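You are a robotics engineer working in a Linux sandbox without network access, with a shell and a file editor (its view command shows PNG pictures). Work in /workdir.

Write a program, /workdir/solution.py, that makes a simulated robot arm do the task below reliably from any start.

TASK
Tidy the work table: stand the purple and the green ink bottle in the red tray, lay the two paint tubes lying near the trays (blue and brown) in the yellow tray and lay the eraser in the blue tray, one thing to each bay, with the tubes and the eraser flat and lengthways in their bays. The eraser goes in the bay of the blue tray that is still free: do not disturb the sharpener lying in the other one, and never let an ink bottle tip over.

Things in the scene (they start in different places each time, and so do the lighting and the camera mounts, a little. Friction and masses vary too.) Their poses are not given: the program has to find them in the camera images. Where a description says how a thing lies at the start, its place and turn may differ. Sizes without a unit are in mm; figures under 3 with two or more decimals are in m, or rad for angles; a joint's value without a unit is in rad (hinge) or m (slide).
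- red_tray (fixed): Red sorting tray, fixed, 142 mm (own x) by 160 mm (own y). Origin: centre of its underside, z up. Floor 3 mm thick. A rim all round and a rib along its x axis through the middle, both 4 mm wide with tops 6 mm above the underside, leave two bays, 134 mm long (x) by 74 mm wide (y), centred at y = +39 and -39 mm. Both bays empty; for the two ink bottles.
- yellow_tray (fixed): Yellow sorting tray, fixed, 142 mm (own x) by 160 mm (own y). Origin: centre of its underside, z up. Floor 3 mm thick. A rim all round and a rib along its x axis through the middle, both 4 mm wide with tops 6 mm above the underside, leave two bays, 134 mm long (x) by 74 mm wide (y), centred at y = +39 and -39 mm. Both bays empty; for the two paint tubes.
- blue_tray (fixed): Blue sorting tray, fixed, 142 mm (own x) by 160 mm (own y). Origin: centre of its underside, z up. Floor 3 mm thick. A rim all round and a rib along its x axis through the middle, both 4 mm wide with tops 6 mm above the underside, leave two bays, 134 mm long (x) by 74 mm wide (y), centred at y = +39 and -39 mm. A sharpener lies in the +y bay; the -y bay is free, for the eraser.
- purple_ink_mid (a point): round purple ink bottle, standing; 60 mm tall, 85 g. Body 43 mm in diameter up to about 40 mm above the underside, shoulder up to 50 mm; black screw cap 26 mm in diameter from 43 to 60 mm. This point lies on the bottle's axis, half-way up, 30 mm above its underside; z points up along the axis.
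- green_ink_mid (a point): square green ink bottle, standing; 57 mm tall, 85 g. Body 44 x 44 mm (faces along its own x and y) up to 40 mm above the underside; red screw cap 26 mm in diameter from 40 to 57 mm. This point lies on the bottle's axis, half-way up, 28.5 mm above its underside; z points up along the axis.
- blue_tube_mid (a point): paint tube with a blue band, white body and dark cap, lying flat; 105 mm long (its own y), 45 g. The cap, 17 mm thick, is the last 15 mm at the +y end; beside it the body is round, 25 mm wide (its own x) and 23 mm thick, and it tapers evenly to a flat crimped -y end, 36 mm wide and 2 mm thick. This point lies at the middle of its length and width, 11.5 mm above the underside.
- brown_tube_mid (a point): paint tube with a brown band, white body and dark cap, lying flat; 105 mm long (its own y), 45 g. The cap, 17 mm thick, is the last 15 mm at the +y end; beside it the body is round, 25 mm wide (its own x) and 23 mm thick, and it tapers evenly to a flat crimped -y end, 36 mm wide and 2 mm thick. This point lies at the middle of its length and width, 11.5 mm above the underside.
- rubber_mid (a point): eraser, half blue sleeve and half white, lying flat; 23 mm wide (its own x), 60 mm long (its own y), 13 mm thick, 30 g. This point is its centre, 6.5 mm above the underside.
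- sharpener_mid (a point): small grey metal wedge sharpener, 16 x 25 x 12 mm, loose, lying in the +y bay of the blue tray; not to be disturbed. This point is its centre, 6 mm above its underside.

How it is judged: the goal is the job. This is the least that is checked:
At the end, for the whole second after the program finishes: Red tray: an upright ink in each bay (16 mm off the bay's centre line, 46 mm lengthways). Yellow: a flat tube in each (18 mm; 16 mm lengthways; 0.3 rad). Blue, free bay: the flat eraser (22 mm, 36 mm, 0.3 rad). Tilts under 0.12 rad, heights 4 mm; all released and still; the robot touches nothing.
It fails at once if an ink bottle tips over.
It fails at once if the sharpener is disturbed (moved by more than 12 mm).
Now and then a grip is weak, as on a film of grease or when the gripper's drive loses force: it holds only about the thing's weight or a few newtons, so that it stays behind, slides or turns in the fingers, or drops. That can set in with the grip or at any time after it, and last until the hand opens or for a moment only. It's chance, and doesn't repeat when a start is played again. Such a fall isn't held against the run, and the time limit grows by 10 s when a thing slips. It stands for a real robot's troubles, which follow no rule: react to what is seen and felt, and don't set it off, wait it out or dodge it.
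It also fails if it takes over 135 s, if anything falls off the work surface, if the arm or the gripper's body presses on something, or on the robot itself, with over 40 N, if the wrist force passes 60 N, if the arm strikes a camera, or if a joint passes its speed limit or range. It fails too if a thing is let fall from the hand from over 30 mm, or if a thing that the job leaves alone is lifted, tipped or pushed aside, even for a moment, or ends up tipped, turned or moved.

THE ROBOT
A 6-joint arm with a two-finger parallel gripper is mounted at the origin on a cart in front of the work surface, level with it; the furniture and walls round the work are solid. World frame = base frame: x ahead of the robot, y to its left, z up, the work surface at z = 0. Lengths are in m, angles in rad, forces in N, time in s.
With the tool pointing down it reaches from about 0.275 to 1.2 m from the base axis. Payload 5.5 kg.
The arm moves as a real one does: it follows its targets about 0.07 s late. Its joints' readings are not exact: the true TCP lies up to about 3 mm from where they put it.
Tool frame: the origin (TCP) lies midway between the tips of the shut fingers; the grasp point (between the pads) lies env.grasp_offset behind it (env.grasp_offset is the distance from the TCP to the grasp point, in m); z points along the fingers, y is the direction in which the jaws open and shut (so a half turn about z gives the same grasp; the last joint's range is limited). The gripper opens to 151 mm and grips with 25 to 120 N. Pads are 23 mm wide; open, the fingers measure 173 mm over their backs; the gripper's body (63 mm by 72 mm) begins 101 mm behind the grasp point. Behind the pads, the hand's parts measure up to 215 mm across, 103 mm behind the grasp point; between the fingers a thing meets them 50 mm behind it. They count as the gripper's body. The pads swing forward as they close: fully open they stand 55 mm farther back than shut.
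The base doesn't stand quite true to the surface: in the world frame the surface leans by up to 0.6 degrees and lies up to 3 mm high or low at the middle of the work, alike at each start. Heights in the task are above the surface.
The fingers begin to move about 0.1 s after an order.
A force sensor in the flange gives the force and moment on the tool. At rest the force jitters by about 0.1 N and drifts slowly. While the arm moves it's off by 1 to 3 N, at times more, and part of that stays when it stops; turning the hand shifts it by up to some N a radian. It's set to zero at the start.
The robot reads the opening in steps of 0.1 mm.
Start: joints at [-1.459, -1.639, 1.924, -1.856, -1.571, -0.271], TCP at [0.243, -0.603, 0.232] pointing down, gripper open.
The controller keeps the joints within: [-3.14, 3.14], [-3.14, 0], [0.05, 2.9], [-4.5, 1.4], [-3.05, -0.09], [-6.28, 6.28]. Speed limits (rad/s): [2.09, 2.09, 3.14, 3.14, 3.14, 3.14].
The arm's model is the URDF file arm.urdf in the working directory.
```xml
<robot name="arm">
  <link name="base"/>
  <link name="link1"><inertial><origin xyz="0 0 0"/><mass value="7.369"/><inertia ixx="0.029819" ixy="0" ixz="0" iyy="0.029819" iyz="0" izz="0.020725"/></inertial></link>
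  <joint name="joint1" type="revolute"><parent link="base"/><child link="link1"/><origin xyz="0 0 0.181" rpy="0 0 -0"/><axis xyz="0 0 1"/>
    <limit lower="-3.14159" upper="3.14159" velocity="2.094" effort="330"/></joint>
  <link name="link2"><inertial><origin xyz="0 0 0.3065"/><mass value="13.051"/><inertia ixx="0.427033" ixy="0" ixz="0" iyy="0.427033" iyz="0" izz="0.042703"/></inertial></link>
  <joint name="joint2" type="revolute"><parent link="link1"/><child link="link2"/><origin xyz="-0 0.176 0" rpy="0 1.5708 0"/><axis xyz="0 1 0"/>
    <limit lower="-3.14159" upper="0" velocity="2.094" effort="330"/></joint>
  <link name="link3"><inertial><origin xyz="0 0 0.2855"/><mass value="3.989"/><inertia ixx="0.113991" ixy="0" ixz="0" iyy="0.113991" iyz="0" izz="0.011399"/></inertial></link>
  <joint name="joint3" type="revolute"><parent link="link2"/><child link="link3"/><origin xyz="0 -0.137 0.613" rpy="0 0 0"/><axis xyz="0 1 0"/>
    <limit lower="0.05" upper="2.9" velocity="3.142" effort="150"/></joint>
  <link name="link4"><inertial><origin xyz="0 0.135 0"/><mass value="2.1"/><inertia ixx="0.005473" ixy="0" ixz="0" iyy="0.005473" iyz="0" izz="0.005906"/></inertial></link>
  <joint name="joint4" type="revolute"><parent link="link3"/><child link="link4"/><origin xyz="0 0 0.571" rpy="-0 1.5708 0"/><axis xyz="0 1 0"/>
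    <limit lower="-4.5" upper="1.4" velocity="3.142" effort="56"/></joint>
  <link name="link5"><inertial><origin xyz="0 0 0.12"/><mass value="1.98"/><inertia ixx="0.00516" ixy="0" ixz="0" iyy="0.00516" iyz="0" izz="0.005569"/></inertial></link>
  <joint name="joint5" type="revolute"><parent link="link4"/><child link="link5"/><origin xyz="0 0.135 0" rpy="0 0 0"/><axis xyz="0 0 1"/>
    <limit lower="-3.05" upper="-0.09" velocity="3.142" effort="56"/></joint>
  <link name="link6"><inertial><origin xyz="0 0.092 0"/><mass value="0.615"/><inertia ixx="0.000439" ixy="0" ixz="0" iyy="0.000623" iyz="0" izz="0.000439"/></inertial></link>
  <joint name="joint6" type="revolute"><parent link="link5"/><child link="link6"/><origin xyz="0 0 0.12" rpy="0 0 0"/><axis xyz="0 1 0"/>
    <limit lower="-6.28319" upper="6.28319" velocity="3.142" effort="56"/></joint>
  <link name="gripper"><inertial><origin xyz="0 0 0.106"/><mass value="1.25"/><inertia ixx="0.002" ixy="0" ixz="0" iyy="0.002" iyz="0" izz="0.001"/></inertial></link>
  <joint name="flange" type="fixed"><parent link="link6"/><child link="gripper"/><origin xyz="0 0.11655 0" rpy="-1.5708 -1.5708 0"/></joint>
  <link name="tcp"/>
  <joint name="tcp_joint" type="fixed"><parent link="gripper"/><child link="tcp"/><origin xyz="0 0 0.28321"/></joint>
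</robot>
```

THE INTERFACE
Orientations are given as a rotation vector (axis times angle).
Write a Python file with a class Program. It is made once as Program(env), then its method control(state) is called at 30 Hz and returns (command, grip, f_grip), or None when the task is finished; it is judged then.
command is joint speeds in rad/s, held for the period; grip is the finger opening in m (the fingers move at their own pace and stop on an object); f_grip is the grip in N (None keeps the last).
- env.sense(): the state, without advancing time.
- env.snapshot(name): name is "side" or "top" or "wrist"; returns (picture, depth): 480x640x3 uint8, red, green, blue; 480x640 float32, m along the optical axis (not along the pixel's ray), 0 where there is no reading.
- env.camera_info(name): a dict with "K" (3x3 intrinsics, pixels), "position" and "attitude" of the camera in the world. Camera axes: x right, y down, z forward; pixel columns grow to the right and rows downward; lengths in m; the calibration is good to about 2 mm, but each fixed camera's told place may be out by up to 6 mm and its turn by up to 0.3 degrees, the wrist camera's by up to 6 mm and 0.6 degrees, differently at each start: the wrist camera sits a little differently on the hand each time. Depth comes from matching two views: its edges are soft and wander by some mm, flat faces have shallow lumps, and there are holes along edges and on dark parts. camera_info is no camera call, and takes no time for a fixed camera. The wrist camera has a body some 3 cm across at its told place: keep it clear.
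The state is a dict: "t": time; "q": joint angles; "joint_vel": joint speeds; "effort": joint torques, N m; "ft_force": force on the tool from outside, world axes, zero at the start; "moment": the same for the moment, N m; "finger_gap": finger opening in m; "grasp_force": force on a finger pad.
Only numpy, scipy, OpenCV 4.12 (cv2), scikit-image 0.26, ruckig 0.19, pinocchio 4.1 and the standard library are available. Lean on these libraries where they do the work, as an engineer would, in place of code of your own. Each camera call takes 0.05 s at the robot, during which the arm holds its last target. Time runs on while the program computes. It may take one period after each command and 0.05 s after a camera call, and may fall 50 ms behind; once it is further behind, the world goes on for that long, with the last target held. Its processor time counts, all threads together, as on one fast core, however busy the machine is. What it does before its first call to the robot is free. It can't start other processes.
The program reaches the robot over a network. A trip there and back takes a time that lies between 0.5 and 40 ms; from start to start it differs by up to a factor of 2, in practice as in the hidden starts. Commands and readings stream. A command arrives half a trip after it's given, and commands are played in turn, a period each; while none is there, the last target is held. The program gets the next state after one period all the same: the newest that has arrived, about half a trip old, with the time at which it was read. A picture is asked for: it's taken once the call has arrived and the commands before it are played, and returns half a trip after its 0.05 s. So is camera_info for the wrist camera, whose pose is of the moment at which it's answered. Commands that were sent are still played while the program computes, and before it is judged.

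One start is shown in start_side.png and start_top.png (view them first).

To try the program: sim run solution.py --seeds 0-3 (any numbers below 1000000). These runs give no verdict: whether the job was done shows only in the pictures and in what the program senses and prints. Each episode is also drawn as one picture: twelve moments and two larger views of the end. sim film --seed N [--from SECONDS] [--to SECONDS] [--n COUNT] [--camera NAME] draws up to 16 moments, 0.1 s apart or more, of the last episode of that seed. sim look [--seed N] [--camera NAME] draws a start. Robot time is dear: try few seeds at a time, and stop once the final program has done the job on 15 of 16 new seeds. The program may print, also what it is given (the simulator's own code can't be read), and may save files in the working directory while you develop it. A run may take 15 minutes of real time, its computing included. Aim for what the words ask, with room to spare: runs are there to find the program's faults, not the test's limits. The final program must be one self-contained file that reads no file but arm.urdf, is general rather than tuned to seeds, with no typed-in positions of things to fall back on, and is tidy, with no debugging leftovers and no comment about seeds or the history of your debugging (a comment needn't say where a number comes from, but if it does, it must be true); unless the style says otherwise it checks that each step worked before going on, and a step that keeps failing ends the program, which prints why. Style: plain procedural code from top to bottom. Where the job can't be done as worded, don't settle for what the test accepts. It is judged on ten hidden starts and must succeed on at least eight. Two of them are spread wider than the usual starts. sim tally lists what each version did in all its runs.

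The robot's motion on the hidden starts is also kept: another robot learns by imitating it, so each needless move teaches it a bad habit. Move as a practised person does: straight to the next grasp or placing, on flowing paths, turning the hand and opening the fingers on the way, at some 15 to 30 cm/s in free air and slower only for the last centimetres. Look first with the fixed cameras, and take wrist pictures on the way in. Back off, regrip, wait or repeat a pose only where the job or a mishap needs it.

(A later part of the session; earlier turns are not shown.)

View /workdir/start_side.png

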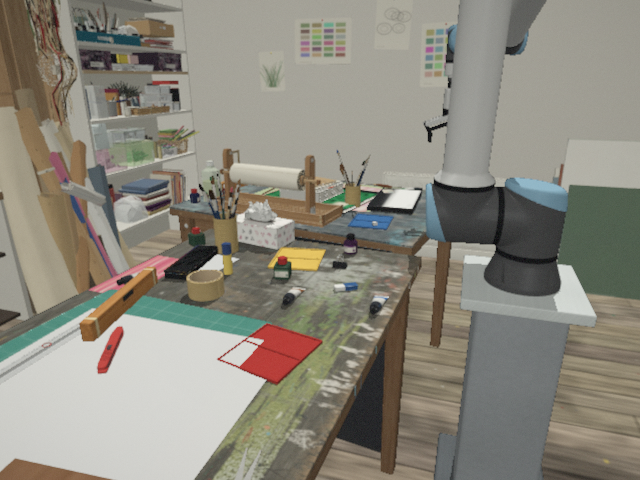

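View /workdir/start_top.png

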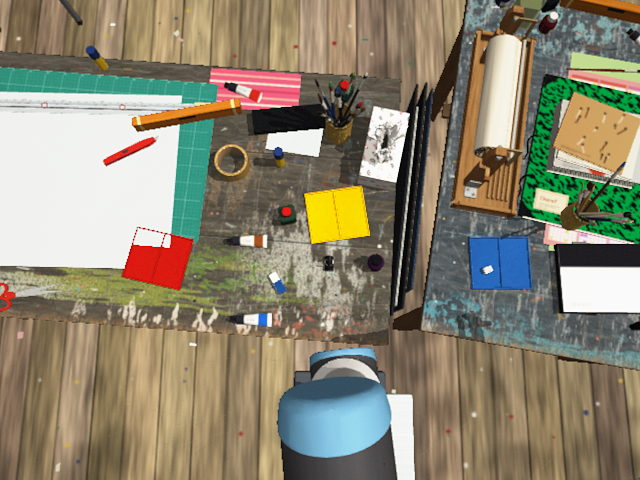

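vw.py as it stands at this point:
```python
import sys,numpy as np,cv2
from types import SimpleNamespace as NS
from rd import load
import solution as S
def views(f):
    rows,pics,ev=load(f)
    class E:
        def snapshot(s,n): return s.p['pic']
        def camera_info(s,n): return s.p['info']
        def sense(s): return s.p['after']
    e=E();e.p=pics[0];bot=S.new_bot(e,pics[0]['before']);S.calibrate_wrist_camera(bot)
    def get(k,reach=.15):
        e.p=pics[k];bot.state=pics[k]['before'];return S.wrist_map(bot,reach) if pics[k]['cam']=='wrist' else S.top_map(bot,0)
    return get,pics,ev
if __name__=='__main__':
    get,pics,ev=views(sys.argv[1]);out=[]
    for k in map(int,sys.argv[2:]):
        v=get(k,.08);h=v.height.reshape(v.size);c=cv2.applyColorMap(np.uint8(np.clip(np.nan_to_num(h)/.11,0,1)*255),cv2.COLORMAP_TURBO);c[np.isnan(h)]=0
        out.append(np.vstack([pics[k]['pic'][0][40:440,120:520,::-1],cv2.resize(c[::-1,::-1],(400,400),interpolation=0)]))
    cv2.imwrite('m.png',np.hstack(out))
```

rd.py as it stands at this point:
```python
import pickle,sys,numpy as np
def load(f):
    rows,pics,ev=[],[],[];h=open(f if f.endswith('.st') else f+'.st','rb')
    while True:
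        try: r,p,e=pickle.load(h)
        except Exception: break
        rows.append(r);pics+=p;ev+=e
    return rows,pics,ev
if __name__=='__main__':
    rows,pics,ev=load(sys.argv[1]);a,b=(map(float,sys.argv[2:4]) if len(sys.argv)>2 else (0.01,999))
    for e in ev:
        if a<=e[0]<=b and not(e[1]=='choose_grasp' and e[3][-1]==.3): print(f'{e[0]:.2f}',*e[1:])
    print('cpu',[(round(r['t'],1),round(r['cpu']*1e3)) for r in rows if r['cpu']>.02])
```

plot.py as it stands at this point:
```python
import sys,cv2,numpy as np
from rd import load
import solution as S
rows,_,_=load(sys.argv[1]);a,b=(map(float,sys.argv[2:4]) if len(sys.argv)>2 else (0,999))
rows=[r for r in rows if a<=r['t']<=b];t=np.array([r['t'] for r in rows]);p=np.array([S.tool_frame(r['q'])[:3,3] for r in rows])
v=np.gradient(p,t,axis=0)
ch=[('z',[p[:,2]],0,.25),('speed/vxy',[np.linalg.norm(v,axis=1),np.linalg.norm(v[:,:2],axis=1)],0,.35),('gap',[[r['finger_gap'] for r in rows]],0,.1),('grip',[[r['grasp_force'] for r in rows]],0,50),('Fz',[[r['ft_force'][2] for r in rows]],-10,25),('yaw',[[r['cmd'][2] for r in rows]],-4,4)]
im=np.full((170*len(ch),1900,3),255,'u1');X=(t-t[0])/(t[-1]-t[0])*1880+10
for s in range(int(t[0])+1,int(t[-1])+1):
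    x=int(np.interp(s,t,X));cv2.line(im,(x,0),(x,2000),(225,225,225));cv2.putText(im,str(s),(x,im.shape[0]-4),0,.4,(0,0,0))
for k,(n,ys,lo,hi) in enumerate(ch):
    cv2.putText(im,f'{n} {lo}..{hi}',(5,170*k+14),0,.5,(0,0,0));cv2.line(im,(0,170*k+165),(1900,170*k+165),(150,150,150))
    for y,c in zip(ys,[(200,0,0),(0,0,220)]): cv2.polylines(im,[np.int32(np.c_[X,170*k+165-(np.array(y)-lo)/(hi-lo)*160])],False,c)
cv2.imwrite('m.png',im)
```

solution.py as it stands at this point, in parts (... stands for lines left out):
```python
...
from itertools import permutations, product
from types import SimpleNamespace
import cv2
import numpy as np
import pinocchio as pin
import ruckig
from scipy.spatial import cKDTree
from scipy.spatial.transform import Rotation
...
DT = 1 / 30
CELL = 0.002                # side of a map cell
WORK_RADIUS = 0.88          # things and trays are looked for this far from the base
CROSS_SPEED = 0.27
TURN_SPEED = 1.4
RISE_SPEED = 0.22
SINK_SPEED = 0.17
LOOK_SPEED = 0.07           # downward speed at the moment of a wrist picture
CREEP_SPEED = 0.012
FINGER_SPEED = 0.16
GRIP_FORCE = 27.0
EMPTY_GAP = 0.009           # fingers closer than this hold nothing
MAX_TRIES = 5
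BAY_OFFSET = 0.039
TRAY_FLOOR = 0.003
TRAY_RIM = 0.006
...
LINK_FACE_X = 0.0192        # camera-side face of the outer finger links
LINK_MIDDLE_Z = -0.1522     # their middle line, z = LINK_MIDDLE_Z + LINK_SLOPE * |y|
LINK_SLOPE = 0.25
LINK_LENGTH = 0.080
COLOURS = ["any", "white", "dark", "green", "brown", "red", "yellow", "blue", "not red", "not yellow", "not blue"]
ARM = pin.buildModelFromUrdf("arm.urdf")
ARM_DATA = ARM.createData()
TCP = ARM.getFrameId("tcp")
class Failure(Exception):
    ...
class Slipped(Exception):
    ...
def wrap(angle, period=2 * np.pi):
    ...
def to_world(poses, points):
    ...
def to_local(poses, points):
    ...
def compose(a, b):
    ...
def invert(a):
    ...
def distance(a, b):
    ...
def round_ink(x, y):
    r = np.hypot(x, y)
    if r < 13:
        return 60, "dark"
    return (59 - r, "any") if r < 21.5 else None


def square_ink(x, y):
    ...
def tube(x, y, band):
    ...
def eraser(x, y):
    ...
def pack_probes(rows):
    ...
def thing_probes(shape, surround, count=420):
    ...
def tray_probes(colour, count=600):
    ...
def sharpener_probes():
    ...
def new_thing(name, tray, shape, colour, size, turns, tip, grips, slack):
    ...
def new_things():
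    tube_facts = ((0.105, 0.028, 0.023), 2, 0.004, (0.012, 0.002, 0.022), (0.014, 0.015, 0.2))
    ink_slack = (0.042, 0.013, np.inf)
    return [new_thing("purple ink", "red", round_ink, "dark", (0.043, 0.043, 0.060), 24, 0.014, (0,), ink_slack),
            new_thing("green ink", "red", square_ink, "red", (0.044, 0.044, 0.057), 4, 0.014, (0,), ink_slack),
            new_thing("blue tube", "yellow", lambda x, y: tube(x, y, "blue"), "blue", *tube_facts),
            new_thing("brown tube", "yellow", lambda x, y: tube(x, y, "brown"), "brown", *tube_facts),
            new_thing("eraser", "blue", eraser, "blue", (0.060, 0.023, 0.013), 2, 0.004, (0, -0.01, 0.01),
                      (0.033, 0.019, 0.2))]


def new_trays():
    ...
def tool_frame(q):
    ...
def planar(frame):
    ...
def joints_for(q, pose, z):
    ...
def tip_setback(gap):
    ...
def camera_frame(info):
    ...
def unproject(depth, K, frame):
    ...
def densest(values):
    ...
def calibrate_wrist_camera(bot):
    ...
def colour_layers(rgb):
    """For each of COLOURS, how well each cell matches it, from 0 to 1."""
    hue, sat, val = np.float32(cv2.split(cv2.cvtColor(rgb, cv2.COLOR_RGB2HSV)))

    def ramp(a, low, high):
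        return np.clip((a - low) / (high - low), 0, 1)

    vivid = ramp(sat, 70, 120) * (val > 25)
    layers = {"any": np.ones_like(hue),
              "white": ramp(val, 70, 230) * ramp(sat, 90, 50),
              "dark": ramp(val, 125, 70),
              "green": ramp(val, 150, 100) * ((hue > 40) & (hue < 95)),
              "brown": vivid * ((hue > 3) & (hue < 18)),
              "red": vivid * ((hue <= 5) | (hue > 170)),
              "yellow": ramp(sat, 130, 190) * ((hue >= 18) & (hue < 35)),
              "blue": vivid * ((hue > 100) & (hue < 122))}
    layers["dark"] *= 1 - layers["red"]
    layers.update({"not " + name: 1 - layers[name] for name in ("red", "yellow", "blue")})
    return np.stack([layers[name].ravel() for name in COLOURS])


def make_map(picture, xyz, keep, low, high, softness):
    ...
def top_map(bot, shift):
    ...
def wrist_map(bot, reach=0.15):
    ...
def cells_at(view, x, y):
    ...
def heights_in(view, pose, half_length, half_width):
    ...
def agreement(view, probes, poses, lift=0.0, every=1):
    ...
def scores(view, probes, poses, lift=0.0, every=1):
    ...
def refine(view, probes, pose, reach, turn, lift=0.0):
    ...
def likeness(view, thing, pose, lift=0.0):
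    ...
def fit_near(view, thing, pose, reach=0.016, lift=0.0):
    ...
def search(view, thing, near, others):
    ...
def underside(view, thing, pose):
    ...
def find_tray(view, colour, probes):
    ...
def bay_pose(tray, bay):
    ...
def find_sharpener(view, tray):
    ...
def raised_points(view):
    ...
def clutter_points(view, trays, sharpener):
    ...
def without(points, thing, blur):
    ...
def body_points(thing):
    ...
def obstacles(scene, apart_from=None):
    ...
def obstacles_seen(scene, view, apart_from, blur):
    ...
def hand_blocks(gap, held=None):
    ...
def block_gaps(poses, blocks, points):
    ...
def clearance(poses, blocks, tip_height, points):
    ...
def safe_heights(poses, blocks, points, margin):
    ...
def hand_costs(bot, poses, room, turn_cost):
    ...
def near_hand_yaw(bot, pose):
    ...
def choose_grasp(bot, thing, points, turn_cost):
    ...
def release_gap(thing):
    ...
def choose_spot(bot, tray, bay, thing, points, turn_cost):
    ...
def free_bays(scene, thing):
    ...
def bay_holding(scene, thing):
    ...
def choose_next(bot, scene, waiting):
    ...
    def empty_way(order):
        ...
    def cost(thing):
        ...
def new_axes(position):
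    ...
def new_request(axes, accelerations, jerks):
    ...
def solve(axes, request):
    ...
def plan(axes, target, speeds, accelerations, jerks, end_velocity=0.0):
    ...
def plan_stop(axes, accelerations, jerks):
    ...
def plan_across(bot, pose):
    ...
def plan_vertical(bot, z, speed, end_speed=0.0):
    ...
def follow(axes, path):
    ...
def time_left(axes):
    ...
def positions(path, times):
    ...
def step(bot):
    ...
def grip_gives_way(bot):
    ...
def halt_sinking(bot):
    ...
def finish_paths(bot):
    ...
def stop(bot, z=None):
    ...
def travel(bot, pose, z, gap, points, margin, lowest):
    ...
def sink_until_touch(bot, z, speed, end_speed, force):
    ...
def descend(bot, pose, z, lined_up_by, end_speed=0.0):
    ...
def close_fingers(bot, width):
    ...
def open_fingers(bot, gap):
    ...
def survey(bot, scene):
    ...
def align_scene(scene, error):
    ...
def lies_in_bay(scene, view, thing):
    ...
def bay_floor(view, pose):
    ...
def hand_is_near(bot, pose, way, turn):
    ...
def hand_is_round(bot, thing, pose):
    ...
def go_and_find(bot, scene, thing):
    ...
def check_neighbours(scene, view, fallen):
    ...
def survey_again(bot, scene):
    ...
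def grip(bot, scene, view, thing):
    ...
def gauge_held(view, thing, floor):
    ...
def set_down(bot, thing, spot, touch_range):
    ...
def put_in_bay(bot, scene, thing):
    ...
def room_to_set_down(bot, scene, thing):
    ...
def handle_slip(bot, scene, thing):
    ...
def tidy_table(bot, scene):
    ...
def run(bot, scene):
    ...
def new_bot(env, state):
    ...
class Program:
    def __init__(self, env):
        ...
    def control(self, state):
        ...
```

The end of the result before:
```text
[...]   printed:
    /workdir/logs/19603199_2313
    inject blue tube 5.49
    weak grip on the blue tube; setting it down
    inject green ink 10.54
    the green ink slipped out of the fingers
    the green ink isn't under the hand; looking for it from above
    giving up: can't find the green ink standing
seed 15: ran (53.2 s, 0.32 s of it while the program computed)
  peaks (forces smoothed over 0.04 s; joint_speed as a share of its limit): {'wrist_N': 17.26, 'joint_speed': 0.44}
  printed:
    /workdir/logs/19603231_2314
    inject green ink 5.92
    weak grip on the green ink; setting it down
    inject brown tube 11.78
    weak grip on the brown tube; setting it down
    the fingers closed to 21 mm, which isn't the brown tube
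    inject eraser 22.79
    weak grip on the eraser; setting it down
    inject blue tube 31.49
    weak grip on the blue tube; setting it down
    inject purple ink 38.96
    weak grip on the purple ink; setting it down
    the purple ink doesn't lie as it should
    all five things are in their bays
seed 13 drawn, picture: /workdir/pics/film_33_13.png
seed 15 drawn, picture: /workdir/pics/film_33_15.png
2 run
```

```bash
cd /workdir; python - <<'E'
s=open('solution.py').read()
def rep(a,b):
    global s
    assert s.count(a)==1,a
    s=s.replace(a,b)
rep('''    layers["dark"] *= 1 - layers["red"]
''','''    layers["dark"] *= (1 - layers["red"]) * (1 - layers["green"] * ramp(sat, 30, 70))
''')
rep('"red": vivid * ((hue <= 5) | (hue > 170))','"red": ramp(sat, 110, 160) * ((hue < 8) | (hue > 170))')
rep('return (59 - r, "any") if','return (59 - r, "dark") if')
a='''new_thing("purple ink", "red", round_ink, "dark", (0.043, 0.043, 0.060), 24, 0.014, (0,), ink_slack),'''
b='''new_thing("green ink", "red", square_ink, "red", (0.044, 0.044, 0.057), 4, 0.014, (0,), ink_slack),'''
s=s.replace(a,'@@').replace(b,a).replace('@@',b)
open('solution.py','w').write(s)
E
python t_top.py 'data/p*.pkl' | cut -c45-140
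python - <<'E'
from vw import *
get,pics,ev=views('logs/19304686_2151');T=S.new_things()
for k,p in((4,[0.5903, 0.1608, 0.0]),(5,[0.5934, 0.1668, 0.0]),(7,[0.629, -0.0364, 0.1329])): v=get(k);q=S.refine(v,T[1].probes,np.array(p),.008,0);print('green taken for purple',S.likeness(v,T[1],q))
v=get(4);print(S.search(v,T[1],np.array([.57,.03,0]),[]))
E
python rd.py logs/19603231_2314 11 21 | cut -c1-120|grep -v cpu;python rd.py logs/19603231_2314 38 53 | cut -c1-120|grep -v cpu; python plot.py logs/19603231_2314; cp m.png m2.png; python vw.py logs/19603231_2314 8 9 10 11 12
```

View /workdir/m.png

View /workdir/m2.png

```text
 [(0.78, 0.78), (0.95, 0.84), (0.97, 0.92), (0.95, 0.92), (0.9, 0.88)] [0.91, 0.88, 0.93]
] [(0.76, 0.74), (0.93, 0.83), (0.89, 0.89), (0.87, 0.88), (0.99, 0.86)] [0.96, 0.92, 0.89]
8] [(0.71, 0.71), (0.64, 0.77), (1.0, 0.9), (0.88, 0.89), (0.88, 0.88)] [0.91, 0.88, 0.91]
8] [(0.83, 0.79), (0.81, 0.78), (0.96, 0.91), (0.99, 0.92), (0.95, 0.91)] [0.94, 0.89, 0.9]
 [(0.74, 0.76), (0.82, 0.78), (0.95, 0.9), (0.99, 0.93), (0.91, 0.89)] [0.93, 0.92, 0.92]
] [(0.78, 0.79), (0.74, 0.81), (0.92, 0.9), (0.93, 0.91), (0.99, 0.91)] [0.9, 0.87, 0.93]
] [(0.77, 0.75), (0.82, 0.81), (0.94, 0.9), (0.96, 0.93), (0.96, 0.93)] [0.93, 0.9, 0.96]
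] [(0.78, 0.77), (0.81, 0.8), (0.97, 0.91), (1.0, 0.9), (0.84, 0.87)] [0.92, 0.94, 0.96]
] [(0.81, 0.76), (0.88, 0.83), (0.94, 0.9), (1.0, 0.91), (0.96, 0.89)] [0.95, 0.93, 0.81]
] [(0.7, 0.76), (0.93, 0.8), (0.98, 0.91), (0.97, 0.9), (0.93, 0.89)] [0.9, 0.9, 0.92]
] [(0.74, 0.77), (0.83, 0.79), (0.99, 0.92), (0.93, 0.91), (0.97, 0.89)] [0.93, 0.9, 0.91]
 [(0.77, 0.76), (0.66, 0.74), (0.94, 0.91), (0.93, 0.91), (0.91, 0.9)] [0.9, 0.88, 0.91]
green taken for purple 0.3007834851741791
green taken for purple 0.2728787958621979
green taken for purple 0.6134803891181946
[0.61387465 0.02041933 0.        ]
11.01 choose_spot 2 [0.5639, 0.3931, -0.0759]
12.21 wrist_map 26 ([0.5507, 0.2701, -0.0602], 0.051, 6)
12.21 underside 0 (0.0483, 0.0)
12.21 likeness 4 ('brown tube', [0.5619, 0.2687, 3.0627], 0.9774)
12.21 underside 0 (0.0485, 0.0)
13.36 choose_grasp 5 ('brown tube', [0.55, 0.2698, -0.0608], 0.052, 0.05, 0.5)
13.36 wrist_map 30 ([0.5508, 0.2698, -0.0608], 0.0056, 7)
13.36 likeness 0 ('brown tube', [0.5648, 0.2673, 3.0575], 0.753)
13.36 choose_grasp 0 ('brown tube', [0.5529, 0.2683, -0.0841], 0.052, 0.05, 3.0)
13.36 underside 0 (0.0023, 0.0001)
14.35 choose_grasp 10 ('brown tube', [0.5529, 0.2683, -0.0841], 0.052, 0.05, 0.5)
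15.52 wrist_map 38 ([0.5649, 0.2673, -0.0841], 0.0969, 8)
15.52 likeness 0 ('brown tube', [0.5621, 0.2584, 3.1976], 0.9125)
15.52 likeness 0 ('brown tube', [0.5661, 0.2582, 3.1936], 0.952)
15.52 likeness 0 ('brown tube', [0.5615, 0.2567, 3.1394], 0.9214)
15.52 likeness 0 ('brown tube', [0.5821, 0.2605, 3.1963], 0.298)
15.52 choose_grasp 8 ('brown tube', [0.5502, 0.2577, 0.056], 0.052, 0.05, 3.0)
15.52 underside 0 (-0.0015, -0.0374)
16.90 choose_spot 2 [0.5639, 0.3931, -0.0759]
18.07 wrist_map 33 ([0.5637, 0.3914, -0.0737], 0.0367, 9)
18.07 bay_floor 0 ([0.5744, 0.3872, 3.0659], -0.0013)
18.07 underside 0 (0.0342, -0.0514)
18.07 likeness 0 ('brown tube', [0.5761, 0.3907, 3.0439], 0.9544)
18.07 underside 4 (0.0341, -0.0495)
18.07 choose_spot 0 [0.5621, 0.3881, -0.0757]
19.08 wrist_map 28 ([0.5621, 0.3881, -0.0757], 0.0046, 10)
19.08 likeness 0 ('brown tube', [0.5752, 0.3908, 2.9979], 0.9995)
19.08 underside 4 (-0.0009, 0.0)
19.08 bay_floor 0 ([0.5744, 0.3872, 3.0659], -0.001)
19.08 choose_next 28 eraser
19.08 choose_grasp 8 ('eraser', [0.3535, 0.3711, 0.1347], 0.047, 0.05, 0.5)
20.68 wrist_map 32 ([0.3551, 0.3712, 0.133], 0.0619, 11)
20.68 likeness 0 ('eraser', [0.3517, 0.3639, 0.0787], 1.0)
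20.68 choose_grasp 0 ('eraser', [0.3517, 0.3639, 0.0787], 0.047, 0.05, 3.0)
20.68 underside 0 (-0.0061, -0.0)
38.42 choose_spot 6 [0.366, -0.3743, 0.8211]
39.39 wrist_map 31 ([0.3623, 0.1482, 0.153], 0.0959, 22)
39.39 underside 0 (0.0709, -0.0037)
39.39 likeness 0 ('purple ink', [0.3637, 0.1485, 0.153], 0.9682)
39.39 underside 0 (0.0709, -0.0)
41.08 choose_grasp 15 ('purple ink', [0.3636, 0.1486, 0.1539], 0.067, 0.05, 0.5)
41.08 wrist_map 34 ([0.3622, 0.1484, 0.1539], 0.0212, 23)
41.08 likeness 0 ('purple ink', [0.3629, 0.1499, 0.1539], 1.0)
41.08 choose_grasp 4 ('purple ink', [0.3629, 0.1499, 0.1539], 0.067, 0.05, 3.0)
41.08 underside 0 (-0.0043, 0.0)
41.97 choose_spot 5 [0.366, -0.3743, 0.8211]
44.60 wrist_map 34 ([0.3658, -0.3737, 0.8161], 0.0797, 24)
44.60 bay_floor 4 ([0.3663, -0.3776, 2.924], 0.0022)
44.60 underside 0 (0.0684, -0.0)
44.60 likeness 0 ('purple ink', [0.3646, -0.3739, 0.8161], 1.0)
44.60 underside 0 (0.0684, -0.0)
44.60 choose_spot 4 [0.367, -0.3769, 0.8296]
45.62 wrist_map 24 ([0.367, -0.3769, 0.8297], 0.015, 25)
45.62 likeness 0 ('purple ink', [0.3681, -0.3764, 0.8296], 0.4227)
45.62 choose_grasp 12 ('purple ink', [0.3663, -0.3776, 0.8296], 0.067, 0.0163, 0.5)
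46.88 wrist_map 28 ([0.3664, -0.3778, 0.8297], 0.1341, 26)
46.88 likeness 0 ('purple ink', [0.3637, -0.3775, 0.0], 0.3285)
46.88 likeness 0 ('purple ink', [0.3637, -0.3775, 0.0], 0.3285)
46.88 likeness 0 ('purple ink', [0.3716, -0.3772, 0.0], 0.592)
46.88 likeness 0 ('purple ink', [0.3571, -0.3181, 0.0], 0.1667)
46.88 likeness 0 ('green ink', [0.3705, -0.3076, 1.4006], 1.0)
46.88 underside 0 (-0.0014, -1.383)
46.88 bay_floor 0 ([0.3663, -0.3776, 2.924], 0.0026)
46.88 choose_grasp 8 ('purple ink', [0.3716, -0.3772, 1.8326], 0.067, 0.013, 3.0)
46.88 underside 0 (-0.0014, -1.383)
49.19 choose_spot 3 [0.3663, -0.3776, 1.615]
50.12 wrist_map 26 ([0.3663, -0.3776, 1.6151], 0.0448, 27)
50.12 bay_floor 0 ([0.3681, -0.3774, 2.9075], 0.003)
50.12 underside 0 (0.0386, -0.0)
50.12 likeness 0 ('purple ink', [0.3666, -0.3771, -0.2175], 0.9956)
50.12 underside 0 (0.0386, -0.0)
50.12 choose_spot 0 [0.3681, -0.3779, 1.5985]
51.02 wrist_map 33 ([0.3681, -0.3779, 1.5985], 0.0094, 28)
51.02 likeness 0 ('purple ink', [0.3661, -0.3779, -0.2341], 0.5468)
51.02 underside 0 (0.0037, 0.0)
51.02 bay_floor 0 ([0.3681, -0.3774, 2.9075], 0.0032)
```

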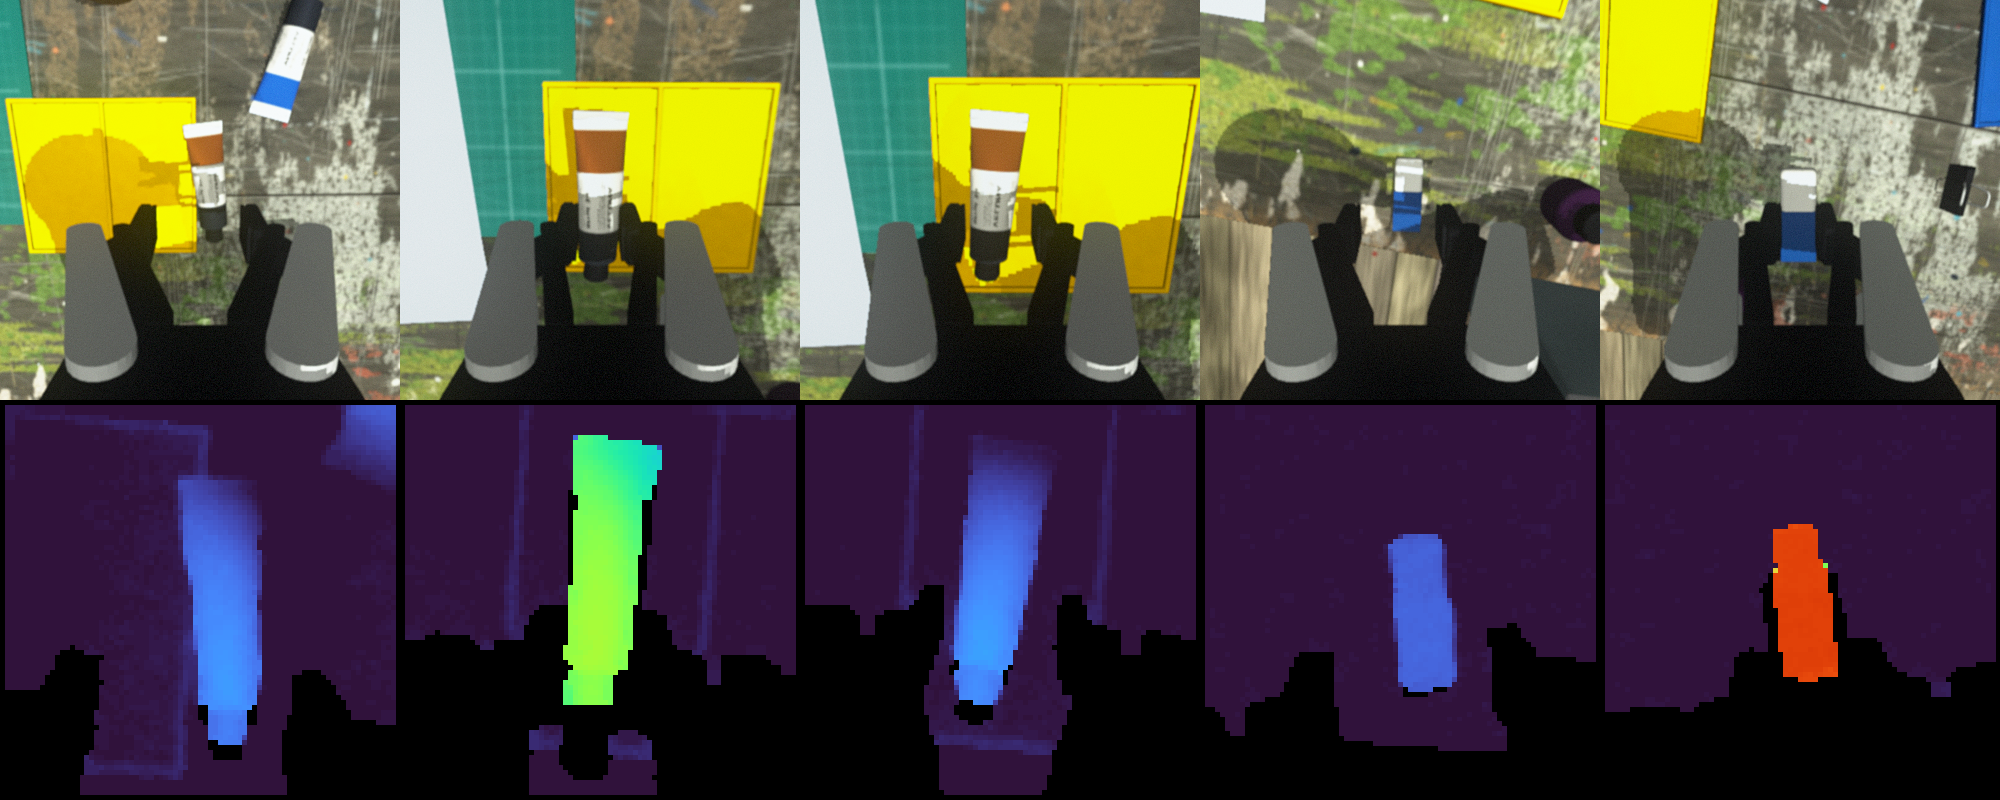

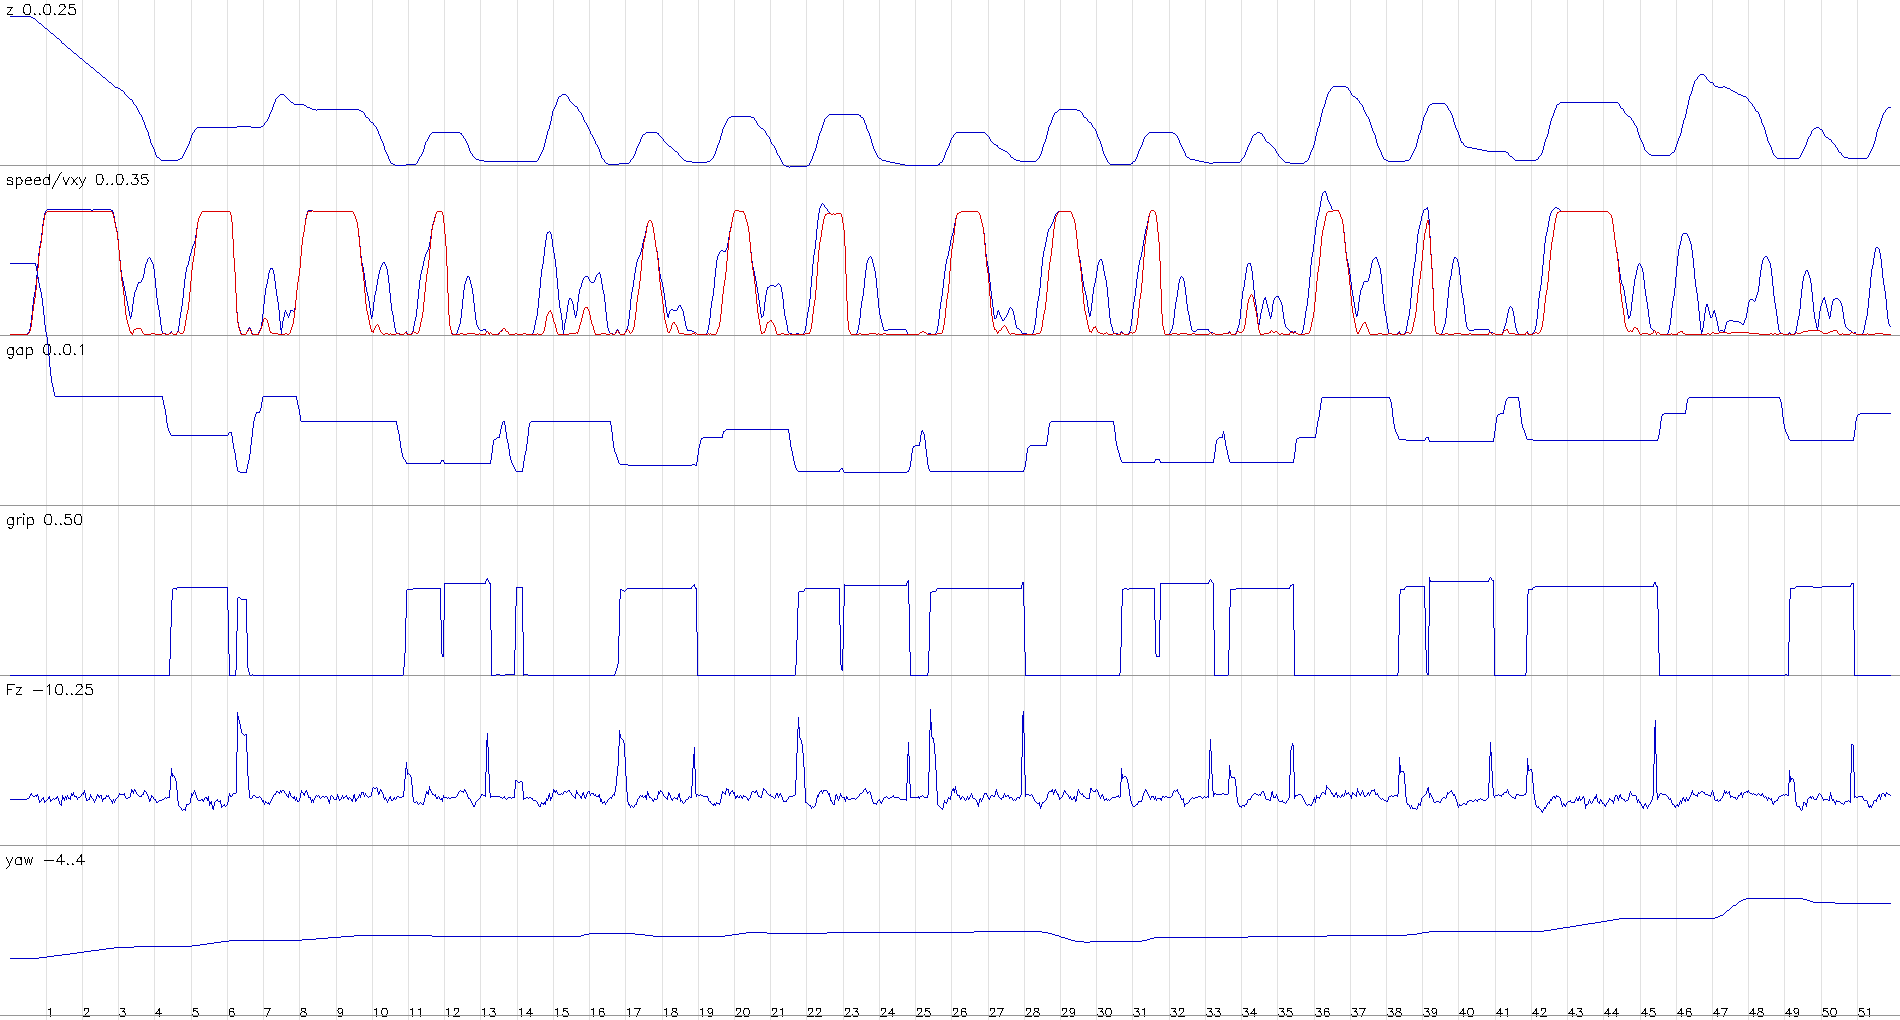

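```bash
cd /workdir; cat > caps.py <<'E'
from vw import *
import glob
orig=S.colour_layers
def keep(rgb): keep.rgb=rgb.reshape(-1,3);return orig(rgb)
S.colour_layers=keep
D={}
for f in sorted(glob.glob('logs/*.st')):
    if '19304686' in f: lim=9
    else: lim=99
    get,pics,ev=views(f);k=None
    for e in ev:
        if e[1]=='wrist_map': k=e[3][2];t=e[0]
        if e[1]=='likeness' and 'ink' in e[3][0] and k and e[0]==t and (e[3][2]>.8 or ('19603231' in f and e[3][2]>.4)) and t<lim:
            v=get(k,.1);r=np.hypot(*(v.xy-e[3][1][:2]).T);ok=np.isfinite(v.z)
            if (ok&(r<.008)).sum()>10: D.setdefault(e[3][0]+' cap',[]).append(np.median(keep.rgb[ok&(r<.008)],0));D.setdefault(e[3][0]+' body',[]).append(np.median(keep.rgb[ok&(r>.016)&(r<.02)],0))
            k=None
for n,a in D.items():
    a=np.array(a);a=a[np.isfinite(a).all(1)];red=a[:,0]-a[:,1:].max(1);gr=a[:,1]-a[:,[0,2]].max(1)
    print(n,len(a),'red',np.percentile(red,[0,5,50,95,100]),'green',np.percentile(gr,[0,5,50,95,100]),'val',np.percentile(a.max(1),[0,5,50,95,100]))
E
python caps.py 2>&1 | tail -5
```

```text
green ink cap 49 red [ 75.   83.5 155.  216.2 221. ] green [-221.  -216.2 -155.   -83.5  -75. ] val [ 85.   95.9 195.  254.6 255. ]
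green ink body 49 red [-70.5 -64.9 -23.   -1.2  60. ] green [-60.    1.2  19.   42.6  49.5] val [ 28.   33.   70.  139.1 148. ]
purple ink cap 54 red [-4.   -4.   -1.   21.05 36.  ] green [-37.   -21.75  -1.     0.35   1.5 ] val [ 9.   12.65 26.5  55.45 69.  ]
purple ink body 54 red [-7.5  -7.   -2.   21.75 30.5 ] green [-70.5  -52.4  -24.75 -13.   -11.  ] val [ 27.   28.   50.5  85.4 119.5]
```

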